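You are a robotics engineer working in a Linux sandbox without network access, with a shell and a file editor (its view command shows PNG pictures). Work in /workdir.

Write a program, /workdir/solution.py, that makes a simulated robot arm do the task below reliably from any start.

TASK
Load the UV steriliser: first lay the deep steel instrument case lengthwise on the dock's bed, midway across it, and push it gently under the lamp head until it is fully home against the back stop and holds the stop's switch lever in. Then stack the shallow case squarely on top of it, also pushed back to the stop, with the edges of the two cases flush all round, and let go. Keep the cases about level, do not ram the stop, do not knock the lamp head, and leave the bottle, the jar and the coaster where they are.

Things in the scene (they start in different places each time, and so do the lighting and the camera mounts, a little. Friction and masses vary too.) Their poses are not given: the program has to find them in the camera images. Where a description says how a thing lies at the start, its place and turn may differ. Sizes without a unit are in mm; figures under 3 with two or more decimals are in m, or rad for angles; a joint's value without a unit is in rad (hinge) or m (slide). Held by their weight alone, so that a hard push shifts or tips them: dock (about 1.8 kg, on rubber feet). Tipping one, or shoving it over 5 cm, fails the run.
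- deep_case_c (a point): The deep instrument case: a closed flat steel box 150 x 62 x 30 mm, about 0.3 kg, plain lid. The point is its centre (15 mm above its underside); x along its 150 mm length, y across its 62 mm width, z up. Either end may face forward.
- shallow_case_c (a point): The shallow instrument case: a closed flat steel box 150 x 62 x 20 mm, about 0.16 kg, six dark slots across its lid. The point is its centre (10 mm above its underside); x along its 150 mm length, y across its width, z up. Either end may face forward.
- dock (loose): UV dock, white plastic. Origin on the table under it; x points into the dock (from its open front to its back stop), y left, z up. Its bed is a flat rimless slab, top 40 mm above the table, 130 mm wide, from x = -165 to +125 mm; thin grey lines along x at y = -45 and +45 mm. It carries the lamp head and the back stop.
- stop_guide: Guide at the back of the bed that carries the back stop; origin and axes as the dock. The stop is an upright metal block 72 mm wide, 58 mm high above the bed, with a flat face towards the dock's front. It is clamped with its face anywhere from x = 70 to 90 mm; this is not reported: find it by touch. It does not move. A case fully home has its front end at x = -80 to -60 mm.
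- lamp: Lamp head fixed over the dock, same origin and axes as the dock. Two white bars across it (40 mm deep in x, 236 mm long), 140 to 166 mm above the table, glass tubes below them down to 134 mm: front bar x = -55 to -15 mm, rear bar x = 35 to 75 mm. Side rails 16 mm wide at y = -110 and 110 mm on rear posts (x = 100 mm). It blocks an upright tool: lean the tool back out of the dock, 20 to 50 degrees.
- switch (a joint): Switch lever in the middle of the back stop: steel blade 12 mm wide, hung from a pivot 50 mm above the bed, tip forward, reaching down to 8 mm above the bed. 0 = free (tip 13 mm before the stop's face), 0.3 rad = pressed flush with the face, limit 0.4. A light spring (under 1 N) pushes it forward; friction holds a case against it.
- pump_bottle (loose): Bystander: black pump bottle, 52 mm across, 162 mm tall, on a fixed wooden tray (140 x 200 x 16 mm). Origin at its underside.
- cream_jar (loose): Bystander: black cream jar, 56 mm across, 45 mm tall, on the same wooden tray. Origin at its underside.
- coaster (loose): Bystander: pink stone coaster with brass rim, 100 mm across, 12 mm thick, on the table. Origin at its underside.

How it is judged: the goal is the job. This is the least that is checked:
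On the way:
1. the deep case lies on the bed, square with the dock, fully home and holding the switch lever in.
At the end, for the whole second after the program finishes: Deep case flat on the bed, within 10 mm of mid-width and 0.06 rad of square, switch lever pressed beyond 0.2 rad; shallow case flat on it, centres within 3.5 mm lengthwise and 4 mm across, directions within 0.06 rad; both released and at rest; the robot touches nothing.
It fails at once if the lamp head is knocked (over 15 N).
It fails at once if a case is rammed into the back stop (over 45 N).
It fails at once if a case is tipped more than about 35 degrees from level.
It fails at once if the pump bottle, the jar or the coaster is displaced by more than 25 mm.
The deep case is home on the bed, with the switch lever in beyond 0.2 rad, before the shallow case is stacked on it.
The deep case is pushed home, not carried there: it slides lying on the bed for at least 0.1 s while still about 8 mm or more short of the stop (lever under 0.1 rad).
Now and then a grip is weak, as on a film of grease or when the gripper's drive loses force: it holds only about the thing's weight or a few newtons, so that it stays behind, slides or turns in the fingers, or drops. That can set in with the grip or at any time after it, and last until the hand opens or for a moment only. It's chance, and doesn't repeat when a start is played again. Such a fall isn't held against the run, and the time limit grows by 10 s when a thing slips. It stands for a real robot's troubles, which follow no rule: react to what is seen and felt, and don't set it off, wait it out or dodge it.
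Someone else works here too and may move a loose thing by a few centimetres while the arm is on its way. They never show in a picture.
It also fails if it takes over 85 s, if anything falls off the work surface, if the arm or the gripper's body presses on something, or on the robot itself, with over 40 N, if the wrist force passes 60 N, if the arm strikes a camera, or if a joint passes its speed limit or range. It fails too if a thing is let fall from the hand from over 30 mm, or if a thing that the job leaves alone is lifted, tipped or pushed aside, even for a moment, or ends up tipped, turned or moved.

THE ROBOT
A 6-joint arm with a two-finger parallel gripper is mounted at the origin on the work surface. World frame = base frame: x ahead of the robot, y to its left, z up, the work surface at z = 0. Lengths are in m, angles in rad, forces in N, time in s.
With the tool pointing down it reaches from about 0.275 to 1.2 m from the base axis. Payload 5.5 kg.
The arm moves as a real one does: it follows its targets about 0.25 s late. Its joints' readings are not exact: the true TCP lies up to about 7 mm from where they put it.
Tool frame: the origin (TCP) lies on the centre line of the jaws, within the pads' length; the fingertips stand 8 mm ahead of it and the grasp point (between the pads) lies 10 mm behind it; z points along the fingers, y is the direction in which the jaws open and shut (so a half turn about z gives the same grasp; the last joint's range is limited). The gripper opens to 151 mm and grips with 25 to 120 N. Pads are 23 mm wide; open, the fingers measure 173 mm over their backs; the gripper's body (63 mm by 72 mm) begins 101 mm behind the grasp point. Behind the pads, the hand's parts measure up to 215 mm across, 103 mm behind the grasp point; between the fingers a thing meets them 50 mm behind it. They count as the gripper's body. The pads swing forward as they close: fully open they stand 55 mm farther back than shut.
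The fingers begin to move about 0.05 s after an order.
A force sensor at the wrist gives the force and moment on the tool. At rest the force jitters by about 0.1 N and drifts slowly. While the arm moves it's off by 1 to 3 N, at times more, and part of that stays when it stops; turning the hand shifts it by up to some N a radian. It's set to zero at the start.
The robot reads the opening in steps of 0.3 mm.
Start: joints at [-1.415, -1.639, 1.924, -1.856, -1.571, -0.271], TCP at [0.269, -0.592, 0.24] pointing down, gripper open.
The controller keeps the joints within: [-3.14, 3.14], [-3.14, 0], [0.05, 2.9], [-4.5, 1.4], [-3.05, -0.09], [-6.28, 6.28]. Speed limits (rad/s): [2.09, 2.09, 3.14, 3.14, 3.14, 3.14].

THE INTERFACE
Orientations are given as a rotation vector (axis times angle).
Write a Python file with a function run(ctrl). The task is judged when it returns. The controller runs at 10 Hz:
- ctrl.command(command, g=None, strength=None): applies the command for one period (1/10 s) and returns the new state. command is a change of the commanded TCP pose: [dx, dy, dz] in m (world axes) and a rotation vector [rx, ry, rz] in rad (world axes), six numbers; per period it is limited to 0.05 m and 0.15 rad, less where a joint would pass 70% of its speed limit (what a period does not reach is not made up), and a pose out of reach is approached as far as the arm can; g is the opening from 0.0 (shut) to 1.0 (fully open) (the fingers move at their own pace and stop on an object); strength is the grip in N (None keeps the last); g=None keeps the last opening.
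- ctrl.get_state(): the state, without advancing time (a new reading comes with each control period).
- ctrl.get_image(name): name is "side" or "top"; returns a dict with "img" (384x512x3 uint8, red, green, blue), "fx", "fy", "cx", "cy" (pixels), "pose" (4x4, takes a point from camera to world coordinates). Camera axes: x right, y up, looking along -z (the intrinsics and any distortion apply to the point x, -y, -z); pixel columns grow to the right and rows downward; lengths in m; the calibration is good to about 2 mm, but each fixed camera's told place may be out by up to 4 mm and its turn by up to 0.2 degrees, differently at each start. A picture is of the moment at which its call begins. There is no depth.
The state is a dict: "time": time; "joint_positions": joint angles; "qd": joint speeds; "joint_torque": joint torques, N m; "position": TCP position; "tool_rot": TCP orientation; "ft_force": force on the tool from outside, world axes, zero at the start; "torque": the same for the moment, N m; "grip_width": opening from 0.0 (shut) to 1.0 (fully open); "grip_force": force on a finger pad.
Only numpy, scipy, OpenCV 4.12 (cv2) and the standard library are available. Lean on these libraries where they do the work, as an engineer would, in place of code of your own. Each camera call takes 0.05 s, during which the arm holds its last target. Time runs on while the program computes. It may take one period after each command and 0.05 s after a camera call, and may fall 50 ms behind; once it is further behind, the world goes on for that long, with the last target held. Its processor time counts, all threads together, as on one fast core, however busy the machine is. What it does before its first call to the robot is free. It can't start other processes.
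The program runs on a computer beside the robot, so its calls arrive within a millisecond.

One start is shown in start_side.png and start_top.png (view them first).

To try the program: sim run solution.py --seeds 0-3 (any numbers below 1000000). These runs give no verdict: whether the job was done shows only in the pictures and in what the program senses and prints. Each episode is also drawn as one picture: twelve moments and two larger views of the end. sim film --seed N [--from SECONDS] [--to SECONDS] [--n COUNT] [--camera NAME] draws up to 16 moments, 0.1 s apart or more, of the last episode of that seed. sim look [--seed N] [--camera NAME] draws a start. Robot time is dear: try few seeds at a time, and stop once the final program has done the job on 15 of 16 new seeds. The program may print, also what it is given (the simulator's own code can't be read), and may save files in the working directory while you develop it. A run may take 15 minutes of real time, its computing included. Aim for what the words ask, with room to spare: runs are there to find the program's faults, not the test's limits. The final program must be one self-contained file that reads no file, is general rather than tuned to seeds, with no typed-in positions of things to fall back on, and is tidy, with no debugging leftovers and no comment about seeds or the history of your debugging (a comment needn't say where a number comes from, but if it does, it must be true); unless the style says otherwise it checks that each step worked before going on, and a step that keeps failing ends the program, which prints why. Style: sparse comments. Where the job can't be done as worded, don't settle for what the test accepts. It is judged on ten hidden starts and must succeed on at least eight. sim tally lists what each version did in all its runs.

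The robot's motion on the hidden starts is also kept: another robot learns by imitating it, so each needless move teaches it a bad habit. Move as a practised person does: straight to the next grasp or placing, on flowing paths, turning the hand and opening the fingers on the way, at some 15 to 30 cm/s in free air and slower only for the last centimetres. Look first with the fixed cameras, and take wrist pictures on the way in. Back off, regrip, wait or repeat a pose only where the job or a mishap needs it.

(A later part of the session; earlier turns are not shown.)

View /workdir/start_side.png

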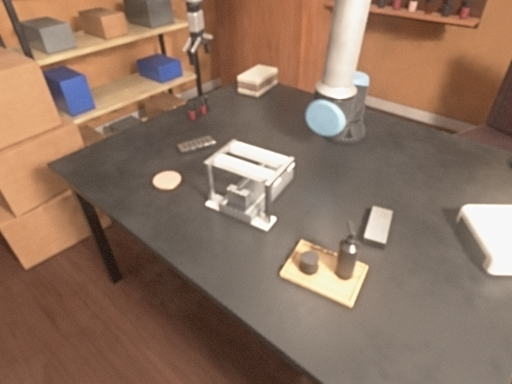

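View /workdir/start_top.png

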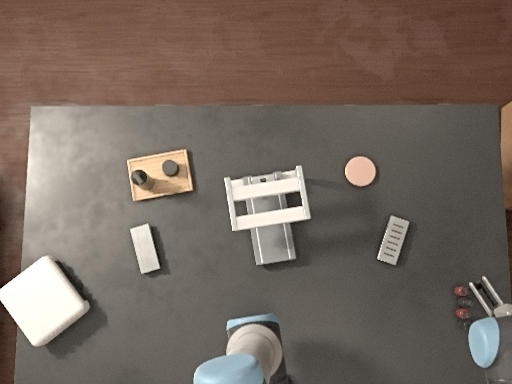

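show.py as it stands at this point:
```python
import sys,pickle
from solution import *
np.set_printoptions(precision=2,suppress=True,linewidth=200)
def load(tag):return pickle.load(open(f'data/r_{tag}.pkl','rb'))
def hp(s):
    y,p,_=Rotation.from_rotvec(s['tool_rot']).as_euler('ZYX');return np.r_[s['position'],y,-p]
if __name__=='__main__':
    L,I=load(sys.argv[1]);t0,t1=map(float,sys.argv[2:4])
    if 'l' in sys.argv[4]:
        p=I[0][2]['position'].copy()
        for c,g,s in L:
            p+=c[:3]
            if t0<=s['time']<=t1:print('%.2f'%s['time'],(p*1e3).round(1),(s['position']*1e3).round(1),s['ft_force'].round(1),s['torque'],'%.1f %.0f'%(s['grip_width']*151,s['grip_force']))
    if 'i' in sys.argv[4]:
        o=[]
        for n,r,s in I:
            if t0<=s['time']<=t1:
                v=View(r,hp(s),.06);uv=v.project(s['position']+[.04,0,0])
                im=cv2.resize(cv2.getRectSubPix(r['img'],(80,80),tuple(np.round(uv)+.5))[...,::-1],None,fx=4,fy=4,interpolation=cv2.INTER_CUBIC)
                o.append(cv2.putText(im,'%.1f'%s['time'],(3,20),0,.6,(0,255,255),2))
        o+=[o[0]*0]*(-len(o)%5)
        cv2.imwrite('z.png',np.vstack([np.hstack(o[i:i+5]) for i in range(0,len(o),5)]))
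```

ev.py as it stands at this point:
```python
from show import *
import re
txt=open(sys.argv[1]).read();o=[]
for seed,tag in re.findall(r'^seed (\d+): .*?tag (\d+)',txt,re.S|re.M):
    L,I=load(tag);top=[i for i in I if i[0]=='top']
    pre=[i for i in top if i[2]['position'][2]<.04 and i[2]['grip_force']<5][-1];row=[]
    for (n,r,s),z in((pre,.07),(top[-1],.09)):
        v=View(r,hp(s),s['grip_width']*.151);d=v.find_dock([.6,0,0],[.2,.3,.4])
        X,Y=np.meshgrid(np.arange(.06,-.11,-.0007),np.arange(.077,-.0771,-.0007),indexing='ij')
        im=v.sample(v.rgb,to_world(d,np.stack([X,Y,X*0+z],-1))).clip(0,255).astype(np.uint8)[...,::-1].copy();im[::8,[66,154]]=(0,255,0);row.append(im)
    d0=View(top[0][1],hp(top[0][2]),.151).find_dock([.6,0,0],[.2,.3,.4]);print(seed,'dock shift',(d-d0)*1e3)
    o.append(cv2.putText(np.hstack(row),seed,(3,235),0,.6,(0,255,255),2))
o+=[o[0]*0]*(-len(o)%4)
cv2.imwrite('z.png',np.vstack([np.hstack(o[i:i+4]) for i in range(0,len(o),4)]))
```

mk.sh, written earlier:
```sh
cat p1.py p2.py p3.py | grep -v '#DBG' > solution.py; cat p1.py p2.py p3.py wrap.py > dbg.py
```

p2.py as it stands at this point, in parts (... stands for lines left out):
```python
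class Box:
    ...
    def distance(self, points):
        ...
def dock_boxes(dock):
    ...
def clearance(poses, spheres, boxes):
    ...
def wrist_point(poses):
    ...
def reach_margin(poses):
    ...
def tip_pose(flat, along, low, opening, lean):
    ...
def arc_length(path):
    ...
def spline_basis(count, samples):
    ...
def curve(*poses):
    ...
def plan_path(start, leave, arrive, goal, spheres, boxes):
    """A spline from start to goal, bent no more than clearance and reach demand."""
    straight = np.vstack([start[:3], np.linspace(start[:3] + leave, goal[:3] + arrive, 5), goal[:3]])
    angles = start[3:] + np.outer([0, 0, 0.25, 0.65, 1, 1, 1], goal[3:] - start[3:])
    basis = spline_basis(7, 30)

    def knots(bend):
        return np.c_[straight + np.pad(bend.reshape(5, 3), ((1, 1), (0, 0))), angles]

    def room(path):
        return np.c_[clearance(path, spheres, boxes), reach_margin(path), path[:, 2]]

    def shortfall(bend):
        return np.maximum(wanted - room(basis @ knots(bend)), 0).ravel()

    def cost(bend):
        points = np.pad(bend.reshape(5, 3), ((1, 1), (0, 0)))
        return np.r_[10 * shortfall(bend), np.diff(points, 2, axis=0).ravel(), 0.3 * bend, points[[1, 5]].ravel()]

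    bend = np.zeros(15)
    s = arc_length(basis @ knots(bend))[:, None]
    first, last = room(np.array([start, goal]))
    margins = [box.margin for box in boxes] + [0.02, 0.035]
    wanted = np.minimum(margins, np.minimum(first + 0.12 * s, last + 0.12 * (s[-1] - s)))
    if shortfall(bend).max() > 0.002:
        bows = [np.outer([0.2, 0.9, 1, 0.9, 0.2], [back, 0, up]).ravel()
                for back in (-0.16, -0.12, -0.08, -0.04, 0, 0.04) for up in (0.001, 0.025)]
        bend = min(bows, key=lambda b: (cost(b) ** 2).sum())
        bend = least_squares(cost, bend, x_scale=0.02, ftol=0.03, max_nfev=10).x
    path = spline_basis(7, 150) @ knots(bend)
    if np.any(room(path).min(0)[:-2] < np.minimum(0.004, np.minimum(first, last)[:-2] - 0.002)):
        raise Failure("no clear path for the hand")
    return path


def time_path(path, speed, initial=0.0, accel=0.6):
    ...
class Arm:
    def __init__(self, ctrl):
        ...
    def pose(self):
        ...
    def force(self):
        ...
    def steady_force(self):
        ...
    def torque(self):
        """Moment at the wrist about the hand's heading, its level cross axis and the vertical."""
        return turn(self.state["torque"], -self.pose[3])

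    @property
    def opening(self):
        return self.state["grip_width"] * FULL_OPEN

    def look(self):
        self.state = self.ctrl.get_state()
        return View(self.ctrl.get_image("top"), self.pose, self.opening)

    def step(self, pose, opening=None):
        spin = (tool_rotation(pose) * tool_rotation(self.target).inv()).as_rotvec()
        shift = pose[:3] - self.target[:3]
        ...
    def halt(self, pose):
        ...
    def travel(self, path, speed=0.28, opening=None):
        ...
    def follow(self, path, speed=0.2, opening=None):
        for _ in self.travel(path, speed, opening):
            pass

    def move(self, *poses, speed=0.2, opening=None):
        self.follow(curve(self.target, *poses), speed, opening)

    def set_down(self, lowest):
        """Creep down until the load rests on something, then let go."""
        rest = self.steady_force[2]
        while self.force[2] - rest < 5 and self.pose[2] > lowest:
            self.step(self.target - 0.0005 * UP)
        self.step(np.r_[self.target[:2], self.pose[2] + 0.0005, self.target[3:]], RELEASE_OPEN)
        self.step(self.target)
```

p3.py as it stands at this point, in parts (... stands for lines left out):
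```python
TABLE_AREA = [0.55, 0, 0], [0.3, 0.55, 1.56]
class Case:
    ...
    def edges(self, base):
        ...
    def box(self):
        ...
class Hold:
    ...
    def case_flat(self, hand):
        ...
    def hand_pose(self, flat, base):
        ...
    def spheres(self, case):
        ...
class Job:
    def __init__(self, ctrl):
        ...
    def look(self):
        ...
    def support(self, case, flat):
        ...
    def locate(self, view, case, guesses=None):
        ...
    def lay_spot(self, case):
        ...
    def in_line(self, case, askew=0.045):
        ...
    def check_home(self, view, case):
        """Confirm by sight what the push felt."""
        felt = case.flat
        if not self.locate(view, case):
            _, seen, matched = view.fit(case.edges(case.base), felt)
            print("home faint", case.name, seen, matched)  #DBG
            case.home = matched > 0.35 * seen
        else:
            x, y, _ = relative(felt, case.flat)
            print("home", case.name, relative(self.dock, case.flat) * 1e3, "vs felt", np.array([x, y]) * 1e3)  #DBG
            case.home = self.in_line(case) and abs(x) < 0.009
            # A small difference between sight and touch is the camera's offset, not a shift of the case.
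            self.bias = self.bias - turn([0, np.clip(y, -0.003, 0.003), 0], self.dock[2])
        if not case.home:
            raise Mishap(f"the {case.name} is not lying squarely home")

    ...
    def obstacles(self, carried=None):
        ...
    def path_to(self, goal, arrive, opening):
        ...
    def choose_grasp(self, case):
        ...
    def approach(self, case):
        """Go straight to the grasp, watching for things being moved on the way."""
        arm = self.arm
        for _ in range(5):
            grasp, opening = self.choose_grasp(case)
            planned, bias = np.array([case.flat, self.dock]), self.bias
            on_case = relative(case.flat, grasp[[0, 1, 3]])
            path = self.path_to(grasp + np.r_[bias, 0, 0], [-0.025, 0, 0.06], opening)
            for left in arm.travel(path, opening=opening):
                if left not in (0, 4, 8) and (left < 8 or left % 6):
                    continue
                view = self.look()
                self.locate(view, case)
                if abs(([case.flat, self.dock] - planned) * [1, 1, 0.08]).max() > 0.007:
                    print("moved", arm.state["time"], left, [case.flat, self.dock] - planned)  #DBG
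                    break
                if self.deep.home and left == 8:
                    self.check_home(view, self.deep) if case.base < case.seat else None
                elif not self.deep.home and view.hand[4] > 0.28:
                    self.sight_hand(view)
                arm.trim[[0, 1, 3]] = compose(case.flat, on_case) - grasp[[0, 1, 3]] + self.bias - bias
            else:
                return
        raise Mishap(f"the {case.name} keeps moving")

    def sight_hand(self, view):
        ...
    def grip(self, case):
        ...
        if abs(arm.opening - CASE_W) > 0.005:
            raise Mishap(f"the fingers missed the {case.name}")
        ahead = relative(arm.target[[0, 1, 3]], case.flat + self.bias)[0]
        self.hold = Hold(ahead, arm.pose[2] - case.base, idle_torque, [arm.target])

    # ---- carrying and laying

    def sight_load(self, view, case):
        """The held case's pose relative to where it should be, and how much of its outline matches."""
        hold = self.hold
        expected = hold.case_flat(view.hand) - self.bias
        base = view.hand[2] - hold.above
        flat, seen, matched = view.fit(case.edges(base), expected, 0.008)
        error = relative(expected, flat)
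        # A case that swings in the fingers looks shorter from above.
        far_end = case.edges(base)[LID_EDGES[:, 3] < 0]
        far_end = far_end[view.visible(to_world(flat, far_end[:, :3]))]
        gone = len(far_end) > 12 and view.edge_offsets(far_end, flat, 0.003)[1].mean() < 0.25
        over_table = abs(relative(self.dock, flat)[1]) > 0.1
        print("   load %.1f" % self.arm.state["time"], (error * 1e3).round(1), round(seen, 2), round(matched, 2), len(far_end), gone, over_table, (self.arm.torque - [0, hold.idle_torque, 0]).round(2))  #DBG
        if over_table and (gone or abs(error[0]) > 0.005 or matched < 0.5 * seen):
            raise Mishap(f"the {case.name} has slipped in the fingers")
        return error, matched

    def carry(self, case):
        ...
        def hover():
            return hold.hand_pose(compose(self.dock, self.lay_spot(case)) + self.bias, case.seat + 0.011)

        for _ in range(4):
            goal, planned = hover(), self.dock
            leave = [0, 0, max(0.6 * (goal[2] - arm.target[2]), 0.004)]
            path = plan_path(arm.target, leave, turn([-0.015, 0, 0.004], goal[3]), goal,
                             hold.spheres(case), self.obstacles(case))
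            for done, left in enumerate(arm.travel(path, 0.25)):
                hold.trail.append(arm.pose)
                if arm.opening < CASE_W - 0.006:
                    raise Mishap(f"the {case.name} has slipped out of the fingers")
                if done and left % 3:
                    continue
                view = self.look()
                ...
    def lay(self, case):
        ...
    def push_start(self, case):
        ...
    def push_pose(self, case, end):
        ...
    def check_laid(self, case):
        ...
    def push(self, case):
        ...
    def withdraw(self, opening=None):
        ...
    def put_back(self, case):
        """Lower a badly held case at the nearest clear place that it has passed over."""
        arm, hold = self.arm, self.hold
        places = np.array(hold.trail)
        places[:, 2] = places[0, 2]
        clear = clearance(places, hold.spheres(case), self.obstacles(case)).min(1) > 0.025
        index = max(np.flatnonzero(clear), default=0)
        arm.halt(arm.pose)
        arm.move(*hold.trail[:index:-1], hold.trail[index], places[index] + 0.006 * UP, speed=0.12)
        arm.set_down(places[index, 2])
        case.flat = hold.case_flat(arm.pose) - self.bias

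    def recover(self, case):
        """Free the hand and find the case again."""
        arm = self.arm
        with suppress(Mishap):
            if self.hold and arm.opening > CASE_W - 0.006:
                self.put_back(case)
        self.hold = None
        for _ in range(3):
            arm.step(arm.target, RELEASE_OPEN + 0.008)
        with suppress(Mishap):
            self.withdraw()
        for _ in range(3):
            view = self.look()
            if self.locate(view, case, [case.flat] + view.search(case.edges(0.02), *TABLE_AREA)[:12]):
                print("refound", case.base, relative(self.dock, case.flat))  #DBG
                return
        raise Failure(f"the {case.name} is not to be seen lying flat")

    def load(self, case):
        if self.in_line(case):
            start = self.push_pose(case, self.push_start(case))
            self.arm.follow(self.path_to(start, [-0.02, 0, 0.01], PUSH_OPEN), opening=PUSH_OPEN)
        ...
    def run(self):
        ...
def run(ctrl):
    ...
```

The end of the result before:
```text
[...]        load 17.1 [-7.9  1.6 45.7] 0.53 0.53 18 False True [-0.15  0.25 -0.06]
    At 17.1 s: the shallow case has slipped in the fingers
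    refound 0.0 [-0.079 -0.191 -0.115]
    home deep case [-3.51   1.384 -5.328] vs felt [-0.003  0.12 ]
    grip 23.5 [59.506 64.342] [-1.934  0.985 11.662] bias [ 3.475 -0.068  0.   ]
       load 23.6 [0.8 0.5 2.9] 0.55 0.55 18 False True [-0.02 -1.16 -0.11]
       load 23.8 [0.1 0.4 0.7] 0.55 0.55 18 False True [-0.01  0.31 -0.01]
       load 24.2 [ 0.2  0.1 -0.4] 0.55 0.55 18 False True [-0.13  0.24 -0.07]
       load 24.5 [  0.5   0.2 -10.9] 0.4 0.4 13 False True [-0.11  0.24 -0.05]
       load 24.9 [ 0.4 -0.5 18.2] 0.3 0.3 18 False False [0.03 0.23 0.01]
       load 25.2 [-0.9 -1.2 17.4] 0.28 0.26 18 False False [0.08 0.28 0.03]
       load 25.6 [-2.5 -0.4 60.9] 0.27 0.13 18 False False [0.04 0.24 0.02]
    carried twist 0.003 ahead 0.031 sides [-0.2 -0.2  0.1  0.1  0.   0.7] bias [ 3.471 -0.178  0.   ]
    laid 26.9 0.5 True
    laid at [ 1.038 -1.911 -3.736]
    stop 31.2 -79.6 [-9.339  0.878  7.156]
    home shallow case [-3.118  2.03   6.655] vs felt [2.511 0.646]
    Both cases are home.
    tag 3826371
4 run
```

```bash
cd /workdir; python3 show.py 3747310 5.2 10.5 l; echo; python3 show.py 3693747 17.3 18.6 l; sim film --seed 1 --from 4.6 --to 5.9 --n 12 --camera side
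```

```text
5.22 [504.2 248.6  18.6] [504.7 248.6  19.7] [-3.1 -1.4  9.5] [-0.11  0.7  -0.11] 60.3 65
5.32 [504.2 248.6  18.6] [505.  248.7  19.6] [-3.3 -0.9 11.5] [-0.14  0.49 -0.11] 60.3 65
5.42 [504.2 248.5  21.4] [504.6 248.6  19.2] [0.2 0.1 1.9] [0.15 0.5  0.04] 62.0 18
5.57 [503.2 250.7  29.8] [503.9 248.6  20.1] [-0.7 -0.8 -3.2] [ 0.04  1.6  -0.  ] 62.0 16
5.67 [502.8 246.7  41.2] [503.4 249.   23.3] [ 0.2  0.3 -3.8] [0.19 1.81 0.02] 62.0 16
5.82 [502.9 236.   50.8] [503.1 247.7  32.7] [-0.5  0.4 -3.5] [0.3  1.72 0.08] 62.0 11
5.92 [503.4 217.6  57.8] [503.  243.4  39.8] [-0.1  0.6 -2.8] [0.41 1.71 0.11] 62.0 8
6.02 [504.  194.2  62.1] [503.3 233.6  47.3] [-0.8  1.8 -2.4] [0.45 1.63 0.13] 62.0 5
6.17 [503.6 213.9  54.7] [503.9 213.3  55.8] [-0.9 -2.8 -1.4] [-0.26  1.51 -0.18] 62.0 4
6.27 [503.3 233.6  47.3] [503.9 210.6  56.5] [-1.3 -3.1 -1.5] [-0.38  1.4  -0.26] 62.0 4
6.37 [503.3 233.6  44.8] [503.9 217.3  53.7] [-0.9 -0.8 -1.7] [ 0.07  1.33 -0.06] 62.0 4
6.47 [503.3 233.6  38.1] [503.6 224.5  49.8] [-1.5 -0.2 -1.4] [ 0.17  1.37 -0.01] 62.0 4
6.57 [503.3 233.6  32.2] [503.5 229.   45.1] [-1.7 -0.7 -1.9] [ 0.16  1.4  -0.02] 62.0 4
6.67 [503.3 233.6  28. ] [503.3 231.4  39.8] [ 0.   0.1 -1.9] [ 0.17  1.43 -0.02] 62.0 4
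6.77 [503.3 233.6  25.5] [503.2 232.5  34.7] [-1.1 -0.3 -2.4] [ 0.15  1.47 -0.01] 62.0 4
6.87 [503.3 233.6  24.6] [503.1 233.1  30.5] [-0.9  0.2 -1.6] [ 0.18  1.47 -0.01] 62.0 4
6.97 [503.3 233.6  24.1] [503.1 233.3  27.7] [-1.2 -0.1 -1.8] [ 0.17  1.47 -0.01] 62.0 4
7.07 [503.3 233.6  23.6] [503.1 233.5  25.9] [-1.2 -0.2 -1.9] [ 0.16  1.47 -0.01] 62.0 4
7.17 [503.3 233.6  23.1] [503.1 233.5  24.7] [-1.   0.4 -1.3] [ 0.18  1.46 -0.01] 62.0 4
7.27 [503.3 233.6  22.6] [503.1 233.6  23.9] [-1.1  0.4 -2. ] [0.19 1.45 0.  ] 62.0 4
7.37 [503.3 233.6  22.1] [503.1 233.6  23.3] [-0.7  0.1 -1.9] [ 0.18  1.46 -0.  ] 62.0 4
7.47 [503.3 233.6  21.6] [503.1 233.6  22.7] [-0.8 -0.1 -2. ] [ 0.18  1.45 -0.  ] 62.0 4
7.57 [503.3 233.6  21.1] [503.1 233.6  22.2] [-0.5  0.1 -2. ] [0.19 1.46 0.  ] 62.0 4
7.67 [503.3 233.6  20.6] [503.1 233.6  21.6] [-0.6  0.2 -2.3] [0.19 1.44 0.  ] 62.0 4
7.77 [503.3 233.6  20.1] [503.1 233.6  21.2] [-0.6  0.3 -1.9] [0.2  1.45 0.  ] 62.0 4
7.87 [503.3 233.6  19.6] [503.4 233.6  21. ] [-1.6 -0.2  4. ] [ 0.11  1.05 -0.05] 62.0 4
7.97 [503.3 233.6  21.5] [503.4 233.6  20.6] [-0.6  0.  -0.3] [0.12 1.22 0.  ] 68.4 0
8.07 [503.3 233.6  21.5] [503.3 233.6  20.6] [-0.4  0.2 -0.2] [0.13 1.18 0.  ] 76.0 0
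8.17 [503.3 233.6  21.5] [503.3 233.6  21. ] [-0.7  0.1  0.1] [ 0.13  1.19 -0.  ] 82.4 0
8.27 [503.3 233.6  21.5] [503.3 233.6  21.2] [-0.4  0.1 -0.2] [0.14 1.19 0.01] 84.1 0
8.37 [503.3 233.6  21.5] [503.3 233.6  21.4] [-0.5 -0.2 -0.2] [0.13 1.17 0.  ] 84.1 0
8.47 [500.5 233.9  22.5] [503.2 233.6  21.4] [-0.6 -0.1 -0.1] [0.13 1.17 0.  ] 84.1 0
8.57 [492.7 234.6  26.4] [502.1 233.7  21.8] [ 0.1 -0.1 -0.8] [0.13 1.15 0.01] 84.1 0
8.67 [481.1 235.7  35.5] [498.5 234.   23.5] [-0.3 -0.8 -1.6] [0.13 1.15 0.01] 84.1 0
8.77 [470.4 236.7  48.2] [492.1 234.7  27.8] [ 1.1 -0.1 -1.4] [ 0.12  1.13 -0.  ] 84.1 0
8.87 [464.2 237.3  57.9] [483.9 235.5  35.3] [-1.3 -0.  -1.6] [0.12 1.1  0.01] 84.1 0
8.97 [460.  237.7  65.7] [476.  236.4  44.5] [-1.4 -1.6  0.9] [ 0.11  1.05 -0.  ] 84.1 0
9.07 [457.  238.   71.9] [469.3 237.   53.4] [-1.6 -0.9  0.2] [0.11 1.   0.01] 84.1 0
9.17 [455.  238.1  76.3] [464.1 237.5  61.3] [-0.3 -0.2 -0.3] [0.12 0.95 0.01] 84.1 0
9.27 [454.  238.2  78.8] [460.2 237.8  67.9] [-0.1 -0.1  0.3] [0.12 0.94 0.  ] 84.1 0
9.37 [453.5 238.3  80. ] [457.4 238.   72.9] [-0.3  0.2 -0.2] [0.11 0.91 0.  ] 84.1 0
9.79 [449.5 238.7  81.7] [453.6 238.3  79.7] [-0.7 -0.4 -0.2] [ 0.07  0.87 -0.  ] 90.2 0
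9.89 [440.4 239.5  85.7] [452.  238.4  80.5] [-0.6 -0.5 -0.5] [0.08 0.81 0.  ] 93.9 0
9.99 [431.2 240.4  90. ] [447.8 238.8  82.5] [-0.9  0.6 -1. ] [ 0.08  0.83 -0.  ] 93.9 0
10.09 [427.4 240.8  92.1] [441.5 239.5  85.4] [-0.   0.2 -0.1] [0.11 0.9  0.01] 93.9 0
10.19 [429.9 240.7  91.9] [435.7 240.1  88.3] [-1.2  0.8  0.2] [ 0.1   0.98 -0.  ] 93.9 0
10.34 [438.  240.1  89.7] [431.9 240.5  90.6] [-1.1 -0.3 -0.2] [0.11 1.   0.01] 93.9 0
10.44 [451.7 239.   85.9] [433.9 240.4  90.5] [-1.5  0.9  0.2] [0.12 1.06 0.  ] 93.9 0

17.32 [507.7 324.9  63.8] [505.7 344.   37.9] [-0.   1.7 -1.2] [0.15 1.43 0.05] 59.5 64
17.48 [510.1 305.3  71.5] [507.1 333.5  52.9] [-0.3 -0.4 -2.5] [0.19 1.41 0.05] 59.5 64
17.57 [513.1 281.8  76. ] [508.5 322.5  60.9] [ 1.   1.5 -1.2] [0.22 1.42 0.08] 59.5 64
17.68 [516.1 258.2  79.4] [510.6 306.5  67.6] [-0.9  0.6 -0.9] [0.22 1.27 0.07] 62.3 1
17.82 [519.1 234.5  82.8] [514.3 279.   75. ] [1.  0.7 0.4] [0.11 1.16 0.02] 56.2 0
17.93 [522.1 210.8  86.1] [516.6 260.6  78.5] [-1.2  0.1 -0.1] [0.17 1.19 0.03] 50.0 0
18.02 [522.1 210.8  86.1] [519.2 241.   81.7] [-0.7 -2.8  1.5] [-0.07  1.13 -0.07] 56.4 0
18.12 [522.1 210.8  86.1] [520.8 226.6  83.9] [ 0.3 -0.6  0.5] [-0.05  1.14 -0.07] 72.4 0
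18.23 [522.1 210.8  86.1] [521.5 218.6  85.1] [ 1.  -0.7  0.2] [ 0.04  1.15 -0.04] 83.8 0
18.32 [519.5 211.1  87. ] [521.8 214.6  85.6] [ 0.5 -0.   0.4] [ 0.09  1.15 -0.03] 84.1 0
18.43 [511.6 212.   90. ] [520.8 212.7  86.2] [0.1 0.2 0.3] [ 0.11  1.12 -0.02] 84.1 0
18.52 [499.7 213.3  95.8] [517.4 212.1  87.6] [ 0.9  0.9 -2. ] [ 0.13  1.1  -0.  ] 84.1 0
picture: /workdir/pics/part_0_1.png
```

View /workdir/pics/part_0_1.png

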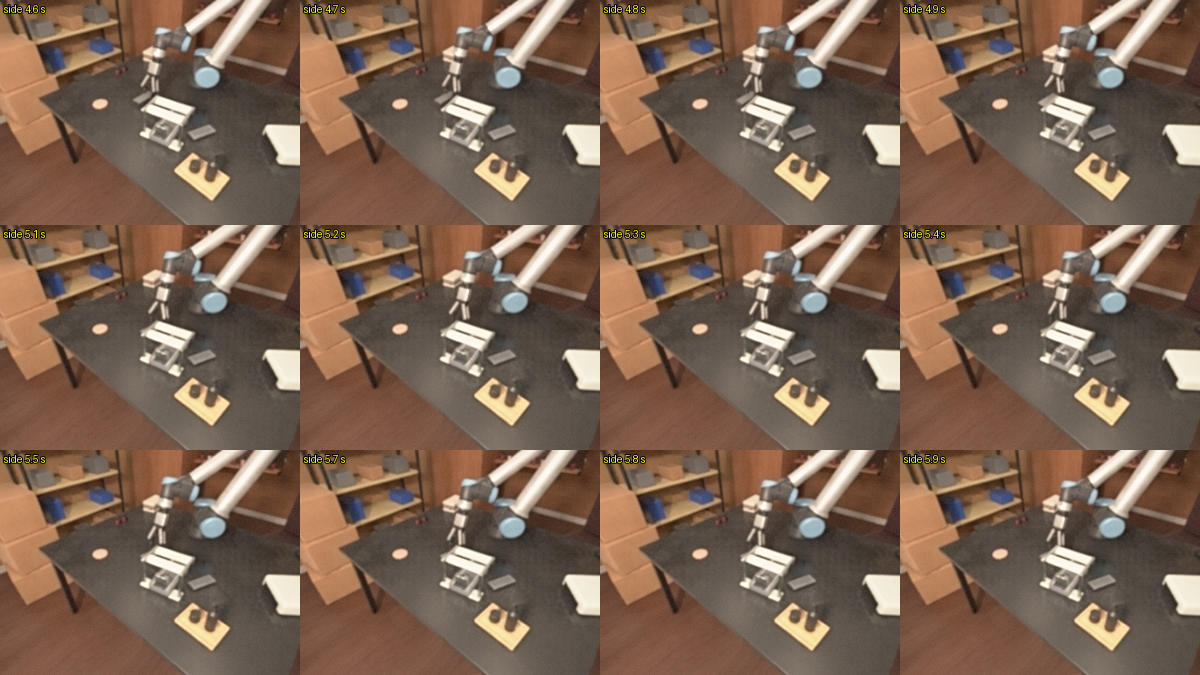

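```bash
cd /workdir; python3 - <<'E'
def rep(a,b):
    global s
    assert s.count(a)==1,a
    s=s.replace(a,b)
s=open('p2.py').read()
rep('''    def look(self):
''','''    @property
    def holding(self):
        return self.opening > CASE_W - 0.006 and self.state["grip_force"] > 0.2

    def look(self):
''')
rep("def set_down(self, lowest):","def set_down(self, lowest, speed=0.005):")
rep("self.step(self.target - 0.0005 * UP)","self.step(self.target - speed * DT * UP)")
rep("""    if np.any(room(path).min(0)[:-2] < np.minimum(0.004, np.minimum(first, last)[:-2] - 0.002)):
        raise Failure("no clear path for the hand")""","""    if np.any(clearance(path, spheres, boxes) < np.minimum(0.001, first[:-2] - 0.002)):
        raise Failure("there is no clear path for the hand")""")
open('p2.py','w').write(s)
s=open('p3.py').read()
rep("""        over_table = abs(relative(self.dock, flat)[1]) > 0.1
""","")
rep("gone, over_table, (","gone, self.over_table(), (")
rep("if over_table and (gone","if self.over_table() and (gone")
rep('''    def sight_load(''','''    def over_table(self):
        return abs(relative(self.dock, self.hold.case_flat(self.arm.pose))[1]) > 0.1

    def sight_load(''')
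rep('''has slipped out of the fingers")
''','''has slipped out of the fingers")
                if arm.state["grip_force"] < GRIP_FORCE / 4 and self.over_table():
                    raise Mishap(f"the grip on the {case.name} has gone weak")
''')
rep('''        arm.move(*hold.trail[:index:-1], hold.trail[index], places[index] + 0.006 * UP, speed=0.12)
        arm.set_down(places[index, 2])
        case.flat = hold.case_flat(arm.pose) - self.bias
''','''        passed, place = hold.trail[index], places[index]
        slack = np.clip(hold.trail[-1][2] - place[2], 0.004, 0.02)
        for _ in arm.travel(curve(arm.target, *hold.trail[:index:-1], passed, place + slack * UP), 0.1):
            if not arm.holding:
                arm.halt(arm.pose)
                return
        arm.set_down(place[2], 0.008)
        case.flat = hold.case_flat(arm.pose) - self.bias
''')
rep('''            if self.hold and arm.opening > CASE_W - 0.006:
''','''            if self.hold and arm.holding:
''')
rep('''relative(self.dock, case.flat))  #DBG
                return
        raise Failure(f"the {case.name} is not to be seen lying flat")
''','''relative(self.dock, case.flat))  #DBG
                break
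        else:
            raise Failure(f"the {case.name} is not to be seen lying flat")
        if case is self.shallow and case.base < case.seat:
            with suppress(Mishap):
                self.check_home(view, self.deep)
''')
rep('''                if self.deep.home and left == 8:
                    self.check_home(view, self.deep) if case.base < case.seat else None
''','''                if self.deep.home and left == 8 and case.base < case.seat:
                    self.check_home(view, self.deep)
''')
rep('''                self.locate(view, case)
                if abs(([''','''                if not self.locate(view, case) and left == 8:
                    raise Mishap(f"the {case.name} is no longer where it was")
                if abs(([''')
open('p3.py','w').write(s)
E
sh mk.sh
echo '{"3747310":[1,20,3,66],"3596986":[1,12,3,68],"3693747":[2,26,2,64],"3826371":[1,10,99,62.0]}' > plan.json
sim run loosen.py --seeds 0-3 > b3.txt; grep -v -e drawn -e printed -e '  load ' b3.txt | cut -c1-200; python3 ev.py b3.txt
```

```text
seed 0: ran (33.98 s, 0.68 s of it while the program computed)
  peaks (forces smoothed over 0.04 s; joint_speed as a share of its limit): {'wrist_N': 14.26, 'joint_speed': 0.45}
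    grip 5.3 [60.065 65.634] [-3.284 -0.815 11.494] bias [ 0. -6.  0.]
    At 5.6 s: the grip on the deep case has gone weak
    refound 0.0 [-0.139  0.285  0.143]
    grip 10.9 [60.065 65.879] [-3.357 -0.24  11.533] bias [ 0. -6.  0.]
    carried twist 0.025 ahead 0.032 sides [-1.8 -1.8 -1.9 -1.9 -2.9 -3.9 -4.4] bias [ 0.554 -3.913  0.   ]
    laid 14.7 0.4 True
    laid at [-0.908  0.333 -3.391]
    stop 21.2 -62.3 [-7.344  0.938  6.241]
    home deep case [12.086  0.266 -0.473] vs felt [0.855 0.266]
    grip 23.9 [59.506 63.826] [-3.028  1.108 13.45 ] bias [-0.284 -4.206  0.   ]
    carried twist -0.013 ahead 0.044 sides [-5.7 -6.2 -5.3 -5.5 -4.4 -4.5 -4.2] bias [ 0.556 -4.178  0.   ]
    laid 27.4 1.0 True
    laid at [  2.415  -0.743 -14.427]
    stop 31.5 -62.9 [-6.154  0.868  4.781]
    home shallow case [11.828  0.902  0.104] vs felt [0.763 0.636]
    Both cases are home.
    tag 3747310
seed 1: ran (30.24 s, 0.64 s of it while the program computed)
  peaks (forces smoothed over 0.04 s; joint_speed as a share of its limit): {'wrist_N': 12.69, 'joint_speed': 0.54}
    grip 3.9 [60.065 65.584] [-2.483  2.273 12.229] bias [  4. -12.   0.]
    INJECT 4.7667 [1, 12, 3, 68]
    At 4.9 s: the grip on the deep case has gone weak
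    refound 0.0 [-0.135 -0.205 -0.353]
    grip 8.7 [60.065 66.053] [-2.049  1.264  9.652] bias [  4. -12.   0.]
    carried twist 0.007 ahead 0.031 sides [-10.7 -10.5 -10.3 -10.3 -10.8 -11. ] bias [  2.263 -10.858   0.   ]
    laid 12.1 0.4 True
    laid at [-1.523 -0.409 -8.283]
    stop 17.0 -71.9 [-10.225  -1.481   7.781]
    home deep case [-1.137 -0.111  2.177] vs felt [-2.768 -0.111]
    grip 19.7 [59.785 64.575] [-2.442  0.24  12.48 ] bias [  4.14  -10.173   0.   ]
    carried twist 0.036 ahead 0.032 sides [-3.4 -3.7 -3.7 -5.  -6.9 -9.2] bias [  2.264 -10.747   0.   ]
    laid 23.5 0.1 True
    laid at [ 1.185  1.078 -8.122]
    stop 27.8 -72.8 [-9.853 -1.154  7.667]
    home shallow case [-1.458  0.171  5.218] vs felt [-2.642  0.283]
    Both cases are home.
    tag 3596986
seed 2: ran (29.14 s, 1.24 s of it while the program computed)
  peaks (forces smoothed over 0.04 s; joint_speed as a share of its limit): {'wrist_N': 19.3, 'joint_speed': 0.31}; upsets: ['deep_case was moved 19 mm at 2.0 s']
    moved 2.275 8 [[ 0.017 -0.009 -0.001]
     [-0.    -0.     0.   ]]
    grip 4.1 [60.065 64.531] [-2.597  1.34  12.706] bias [-4. -8.  0.]
    carried twist 0.026 ahead 0.033 sides [-5.  -4.9 -4.7 -4.  -3.8 -3.4 -3.4] bias [-2.646 -3.373  0.   ]
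    laid 8.1 0.4 True
    laid at [-2.648 -0.094  2.415]
    stop 13.8 -67.1 [-10.065   1.918   8.908]
    home deep case [ 7.174 -0.006 -7.091] vs felt [ 0.743 -0.006]
    grip 16.7 [59.785 65.061] [-2.969 -0.832 11.685] bias [-3.165 -2.884  0.   ]
    INJECT 19.225 [2, 26, 2, 64]
    carried twist 0.026 ahead 0.032 sides [ 0.1 -0.5  0.7 -0.5 -1.9 -2.7 -2.7 -3.4] bias [-2.647 -3.366  0.   ]
    laid 20.1 10.0 False
    stop 25.4 -63.3 [ 0.038 -0.592 -0.006]
    At 25.5 s: the shallow case did not meet the stop where it should
    Stopped: the shallow case is not to be seen lying flat
    tag 3693747
seed 3: ran (31.42 s, 0.72 s of it while the program computed)
  peaks (forces smoothed over 0.04 s; joint_speed as a share of its limit): {'wrist_N': 12.45, 'joint_speed': 0.49}; upsets: ['deep_case was moved 25 mm at 3.5 s']
    moved 3.7 12 [[-0.012  0.021 -0.002]
     [ 0.     0.    -0.001]]
    grip 5.8 [60.065 65.571] [-2.133 -1.026 11.267] bias [4. 0. 0.]
    At 6.3 s: the grip on the deep case has gone weak
    INJECT 6.4 [1, 10, 99, 62.0]
    refound 0.0 [-0.178  0.38   0.108]
    grip 10.8 [60.065 65.552] [-2.61  -0.833 11.191] bias [4. 0. 0.]
    carried twist 0.029 ahead 0.032 sides [3.6 3.9 3.5 3.  2.6 1.7 1. ] bias [3.545 1.678 0.   ]
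    laid 15.0 0.4 True
    laid at [-0.686  1.58  -2.571]
    stop 18.6 -79.1 [-10.472   0.489   8.576]
    home deep case [-3.497  1.751 -3.233] vs felt [2.072 1.751]
    grip 21.3 [59.506 64.301] [-2.066  0.756 11.894] bias [3.549 0.03  0.   ]
    carried twist -0.000 ahead 0.032 sides [-0.  -0.4 -0.1 -0.   0.4 -0.1] bias [ 3.548 -0.082  0.   ]
    laid 24.7 0.5 True
    laid at [ 0.3   -1.5   -1.524]
    stop 29.0 -79.6 [-10.141   0.815   6.813]
    home shallow case [-3.05   2.041  2.483] vs felt [2.578 0.29 ]
    Both cases are home.
    tag 3826371
4 run
0 dock shift [ 0.29 -0.04 -3.12]
1 dock shift [ 1.07  0.13 -0.48]
2 dock shift [ 0.16 -0.01 -1.12]
3 dock shift [ 0.94  0.06 -1.6 ]
```

```bash
cd /workdir; python3 show.py 3747310 5.1 6.2 l; echo; python3 show.py 3826371 5.6 6.5 l; python3 - <<'E'
from show import *
import glob
for f in glob.glob('data/r_*.pkl'):
    L,I=pickle.load(open(f,'rb'));print(f,[(round(s['time'],1),round(s['grip_force']),round(s['grip_width']*151,1)) for c,g,s in L if 58<s['grip_width']*151<61.5 and s['grip_force']<50 and (g is None or abs(g*151-50)<1)])
E
python3 show.py 3693747 18.3 40 i
```

View /workdir/z.png

```text
5.13 [504.3 250.6  18.6] [503.5 250.3  19.4] [-1.1 -0.3 -1. ] [0.08 1.21 0.01] 71.8 0
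5.23 [504.3 250.6  18.6] [504.8 250.6  19.6] [-3.  -1.3  9.5] [-0.17  0.72 -0.1 ] 60.1 65
5.33 [504.3 250.6  18.6] [505.  250.7  19.6] [-3.3 -0.8 11.5] [-0.22  0.55 -0.12] 60.1 66
5.43 [504.3 250.5  21.4] [505.  250.7  19.5] [ 0.8 -0.2  3.4] [ 0.11  0.2  -0.01] 60.1 64
5.58 [503.5 251.4  29.8] [504.2 250.6  20.2] [-0.7 -0.1 -1.3] [0.15 1.28 0.02] 61.7 9
5.68 [504.2 250.6  20.2] [504.  250.8  22.9] [-0.3 -0.4 -0. ] [-0.05  1.26 -0.08] 61.7 8
5.78 [504.2 250.6  21.8] [504.2 250.8  23.4] [-0.5 -0.6  0.6] [ 0.08  1.11 -0.01] 61.7 8
5.88 [504.2 250.6  22.6] [504.2 250.7  22.7] [-0.4  0.2  0.5] [0.28 1.1  0.06] 61.7 9
5.98 [504.2 250.6  21.8] [504.2 250.7  22.5] [-0.6  0.4  0.4] [0.31 1.15 0.1 ] 61.7 9
6.08 [504.2 250.6  21. ] [504.2 250.7  22.3] [-0.5  0.8  0.2] [0.33 1.12 0.11] 61.7 9
6.18 [504.2 250.6  20.2] [504.3 250.6  21.9] [-0.6  0.6  0.6] [0.35 1.11 0.11] 61.7 9

5.65 [382.2 333.2  18.6] [381.6 333.   19.4] [ 0.4 -0.1 -0.6] [-0.16  1.17  0.  ] 71.8 0
5.75 [382.2 333.2  18.6] [382.7 333.4  19.6] [-1.7 -1.3  9. ] [-0.26  0.63 -0.09] 60.1 65
5.85 [382.2 333.2  18.6] [383.  333.5  19.6] [-2.1 -1.  11.3] [-0.24  0.42 -0.09] 60.1 66
5.95 [382.3 333.1  21.5] [382.9 333.5  19.5] [1.2 0.1 4. ] [0.13 0.14 0.02] 60.1 64
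6.10 [381.6 333.4  29.6] [382.1 333.1  20.2] [ 0.3  0.  -2.1] [-0.08  1.3   0.03] 61.5 17
6.20 [383.1 327.3  39.6] [381.9 332.9  23.4] [-0.5  0.1 -2. ] [0.04 1.38 0.09] 61.5 15
6.30 [387.1 313.7  48.1] [382.4 330.8  29.5] [-0.7  1.3 -1.4] [0.12 1.39 0.14] 61.5 12
6.40 [382.4 330.8  29.5] [384.  325.9  36.2] [ 0.6 -0.3 -0.7] [-0.3   1.15 -0.05] 60.9 13
6.50 [382.4 330.8  29.5] [384.4 325.6  36.6] [-0.1 -1.1  2.6] [-0.44  0.77 -0.13] 62.0 1
data/r_3841854.pkl []
data/r_3677599.pkl []
data/r_3693862.pkl []
data/r_3826371.pkl [(6.1, 17, 61.5), (6.2, 15, 61.5), (6.3, 12, 61.5), (6.4, 13, 60.9)]
data/r_3895224.pkl []
data/r_3596986.pkl []
data/r_3893995.pkl []
data/r_3937072.pkl []
data/r_3747310.pkl []
data/r_3667124.pkl []
data/r_3909823.pkl []
data/r_3603445.pkl []
data/r_3693747.pkl []
```

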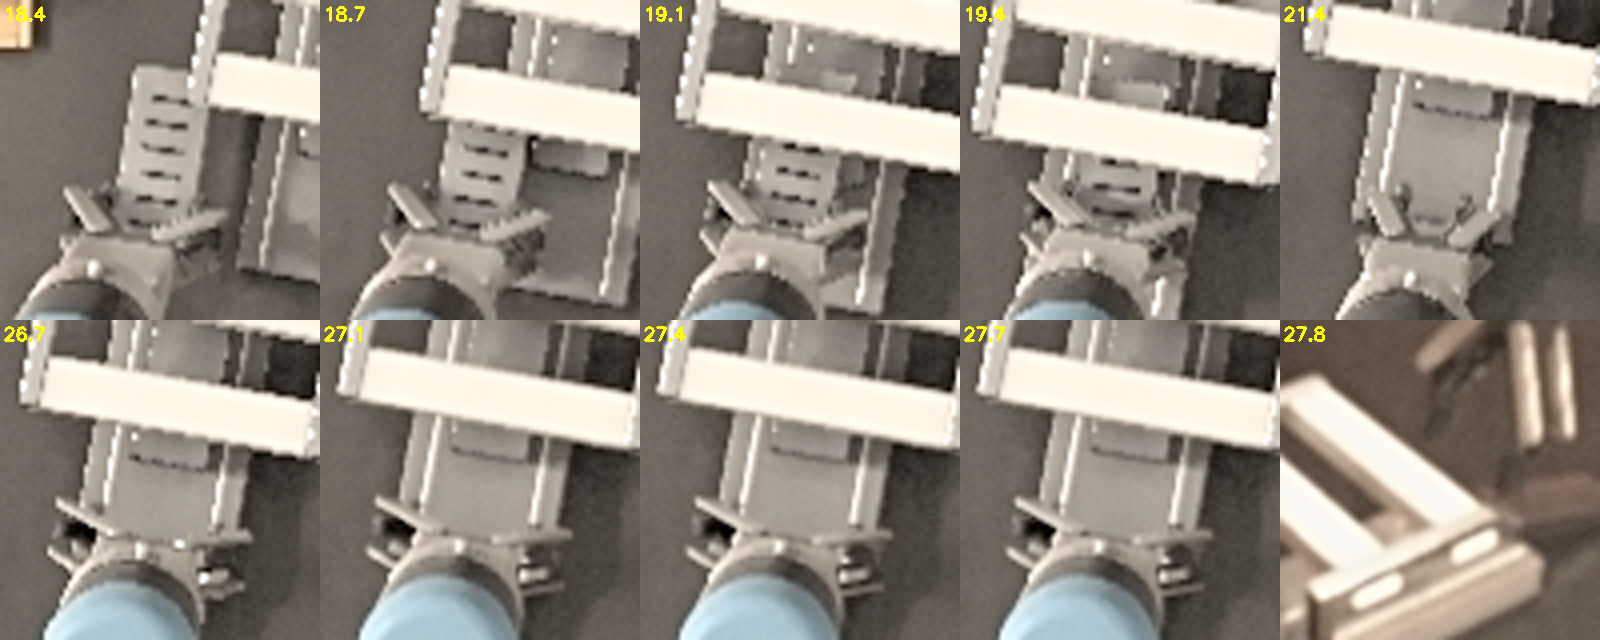

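```bash
cd /workdir; python3 show.py 3693747 19.0 21.5 l; sim film --seed 2 --from 19.3 --to 21.5 --n 12 --camera top
```

```text
19.07 [552.9  33.3 100. ] [545.7  52.  101.1] [-0.8 -0.9 -2.3] [ 0.22  1.39 -0.03] 59.5 64
19.23 [556.2  30.4  98.6] [549.8  40.9 100.5] [ 0.2 -0.7 -0.6] [ 0.2   1.38 -0.03] 59.5 64
19.32 [558.4  29.3  97.6] [552.4  36.1  99.8] [ 0.1 -0.2  0.4] [ 0.19  1.15 -0.01] 63.7 0
19.43 [559.4  29.1  97.1] [555.   32.9  99. ] [ 0.  -0.3 -0.9] [ 0.2   1.15 -0.01] 64.0 0
19.57 [559.4  29.1  96.6] [557.7  30.4  97.9] [-0.9  1.1  3. ] [0.58 1.13 0.13] 57.8 1
19.68 [559.4  29.1  96.1] [558.5  29.7  97.4] [-0.3 -0.2 -0.1] [ 0.23  1.16 -0.01] 50.0 0
19.77 [559.4  29.1  95.6] [559.1  29.4  96.9] [-1.   0.   3.4] [0.35 1.06 0.03] 50.0 2
19.88 [559.4  29.1  95.1] [559.5  29.2  96.7] [-9.8  2.9 13.6] [1.11 2.75 0.26] 50.0 8
19.98 [559.4  29.1  97.2] [559.7  29.   96.3] [-0.2 -0.  -0.3] [0.27 1.19 0.  ] 56.4 0
20.07 [559.4  29.1  97.2] [559.4  29.1  96.1] [-0.2 -0.1 -0.1] [0.25 1.17 0.  ] 72.4 0
20.18 [556.9  29.5  96.7] [559.3  29.1  96.6] [ 0.1 -0.  -0.4] [ 0.25  1.12 -0.01] 76.0 0
20.27 [549.1  30.8  95.3] [558.4  29.2  96.7] [ 0.5  0.1 -0.3] [0.23 1.07 0.  ] 76.0 0
20.38 [536.3  32.9  92.9] [555.   29.8  96.3] [ 1.1 -0.2 -0.6] [0.22 1.02 0.  ] 76.0 0
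20.48 [522.7  35.2  90.5] [547.9  30.9  95.1] [1.2 0.5 0.3] [0.23 1.08 0.01] 76.0 0
20.57 [513.2  36.8  88.7] [538.   32.5  93.5] [-0.5  0.1 -1.5] [0.23 1.14 0.  ] 76.0 0
20.68 [505.4  38.1  87.3] [527.6  34.3  91.7] [ 0.1  0.9 -0. ] [ 0.22  1.2  -0.  ] 76.0 0
20.77 [499.4  39.1  86.2] [518.   35.9  90. ] [ 0.1  0.6 -0. ] [0.22 1.21 0.  ] 76.0 0
20.88 [495.1  39.8  85.4] [510.   37.2  88.5] [-0.4 -0.6  0. ] [0.23 1.21 0.01] 76.0 0
20.98 [492.7  40.2  85. ] [503.4  38.3  87.2] [ 0.5 -0.2  0.3] [0.22 1.21 0.01] 76.0 0
21.07 [491.7  40.4  84.8] [498.5  39.2  86.2] [0.1 0.8 0.2] [ 0.22  1.22 -0.01] 76.0 0
21.18 [491.7  40.4  84.8] [495.3  39.7  85.6] [-0.5  0.1 -0.1] [0.22 1.21 0.  ] 69.6 0
21.27 [491.7  40.4  84.8] [493.5  40.1  85.2] [-0.3  0.7 -0.2] [0.21 1.19 0.  ] 53.6 0
21.38 [491.7  40.4  84.8] [492.6  40.2  85. ] [ 0.1  0.2 -0.2] [ 0.21  1.17 -0.  ] 37.7 0
picture: /workdir/pics/part_1_2.png
```

View /workdir/pics/part_1_2.png

```bash
cd /workdir; python3 - <<'E'
from show import *
L,I=load(3693747)
a=cv2.resize(I[-1][1]['img'][90:260,170:370,::-1],None,fx=5,fy=5,interpolation=cv2.INTER_CUBIC)
r=[i for i in I if 21<i[2]['time']<22][0][1]
b=cv2.resize(r['img'][140:310,180:320,::-1],None,fx=5,fy=5,interpolation=cv2.INTER_CUBIC)
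cv2.imwrite('z.png',np.hstack([a,b]))
E
grep drawn b3.txt; python3 show.py 3693747 21.4 25.6 l | awk 'NR%3==0'
```

View /workdir/z.png

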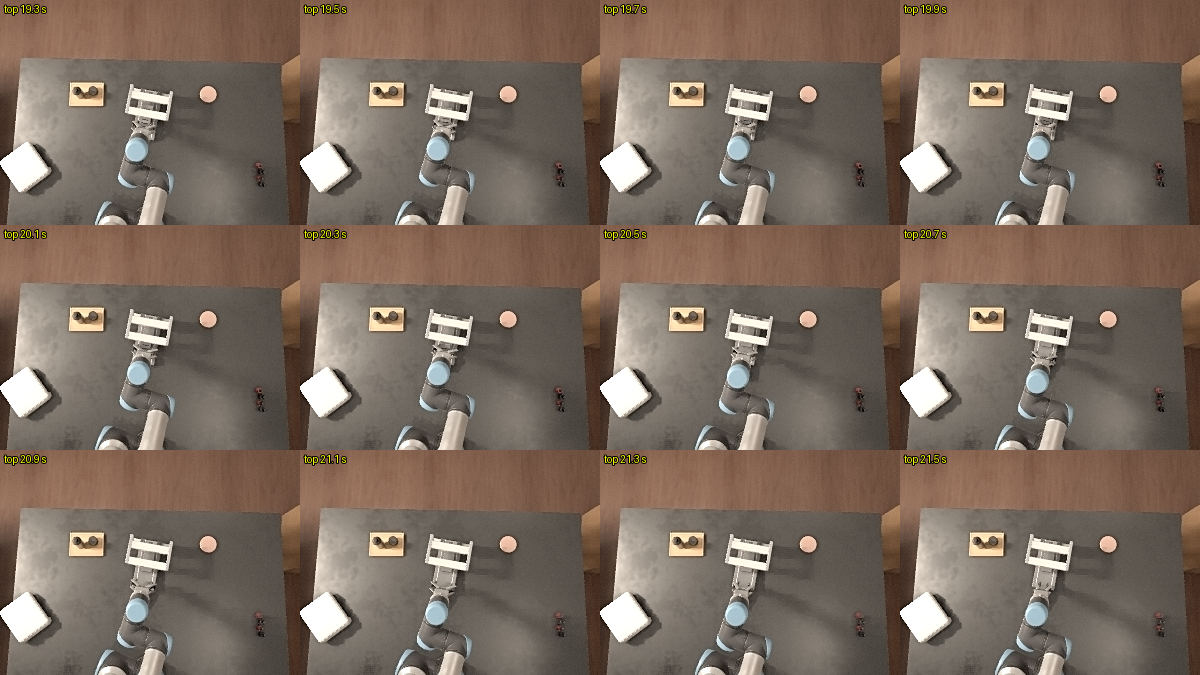

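```text
seed 0 drawn, picture: /workdir/pics/film_40_0.png
seed 1 drawn, picture: /workdir/pics/film_40_1.png
seed 2 drawn, picture: /workdir/pics/film_40_2.png
seed 3 drawn, picture: /workdir/pics/film_40_3.png
21.73 [504.1  38.4  84.8] [495.   39.9  84.8] [-0.6 -0.2  0.5] [ 0.22  1.21 -0.01] 29.9 0
22.02 [518.8  35.9  84.8] [507.3  37.8  84.9] [ 0.2 -1.2  0.6] [0.22 1.17 0.  ] 29.9 0
22.32 [533.6  33.4  84.8] [521.9  35.3  84.9] [ 0.1 -0.3  0.6] [ 0.21  1.17 -0.  ] 29.9 0
22.62 [545.4  31.4  84.8] [536.2  32.9  84.9] [ 0.1 -0.8  0.4] [ 0.21  1.14 -0.01] 29.9 0
22.93 [550.4  30.6  84.8] [546.   31.3  84.8] [-0.  -0.2  0.1] [0.2  1.15 0.  ] 29.9 0
23.23 [552.6  30.2  84.8] [550.6  30.5  84.9] [ 0.1 -0.2  0.4] [ 0.2   1.16 -0.  ] 29.9 0
23.52 [553.7  30.   84.8] [552.7  30.2  84.8] [-0.6 -0.1  0.4] [ 0.2   1.16 -0.  ] 29.9 0
23.82 [554.9  29.8  84.8] [554.   30.   84.8] [-0.5 -0.3  0.5] [ 0.2   1.16 -0.01] 29.9 0
24.12 [556.1  29.7  84.8] [555.2  29.8  84.8] [0.1 0.1 0.6] [ 0.2   1.17 -0.  ] 29.9 0
24.43 [557.3  29.5  84.8] [556.3  29.6  84.8] [-0.2 -0.2  0.5] [0.21 1.17 0.  ] 29.9 0
24.73 [558.5  29.3  84.8] [557.5  29.4  84.8] [-0.1 -0.4  0.2] [0.21 1.17 0.  ] 29.9 0
25.02 [559.7  29.1  84.8] [558.7  29.2  84.8] [-0.  -0.2  0.1] [0.22 1.17 0.  ] 29.9 0
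25.32 [560.8  28.9  84.8] [559.9  29.   84.8] [-0.1 -0.2 -0.4] [0.22 1.16 0.  ] 29.9 0
```

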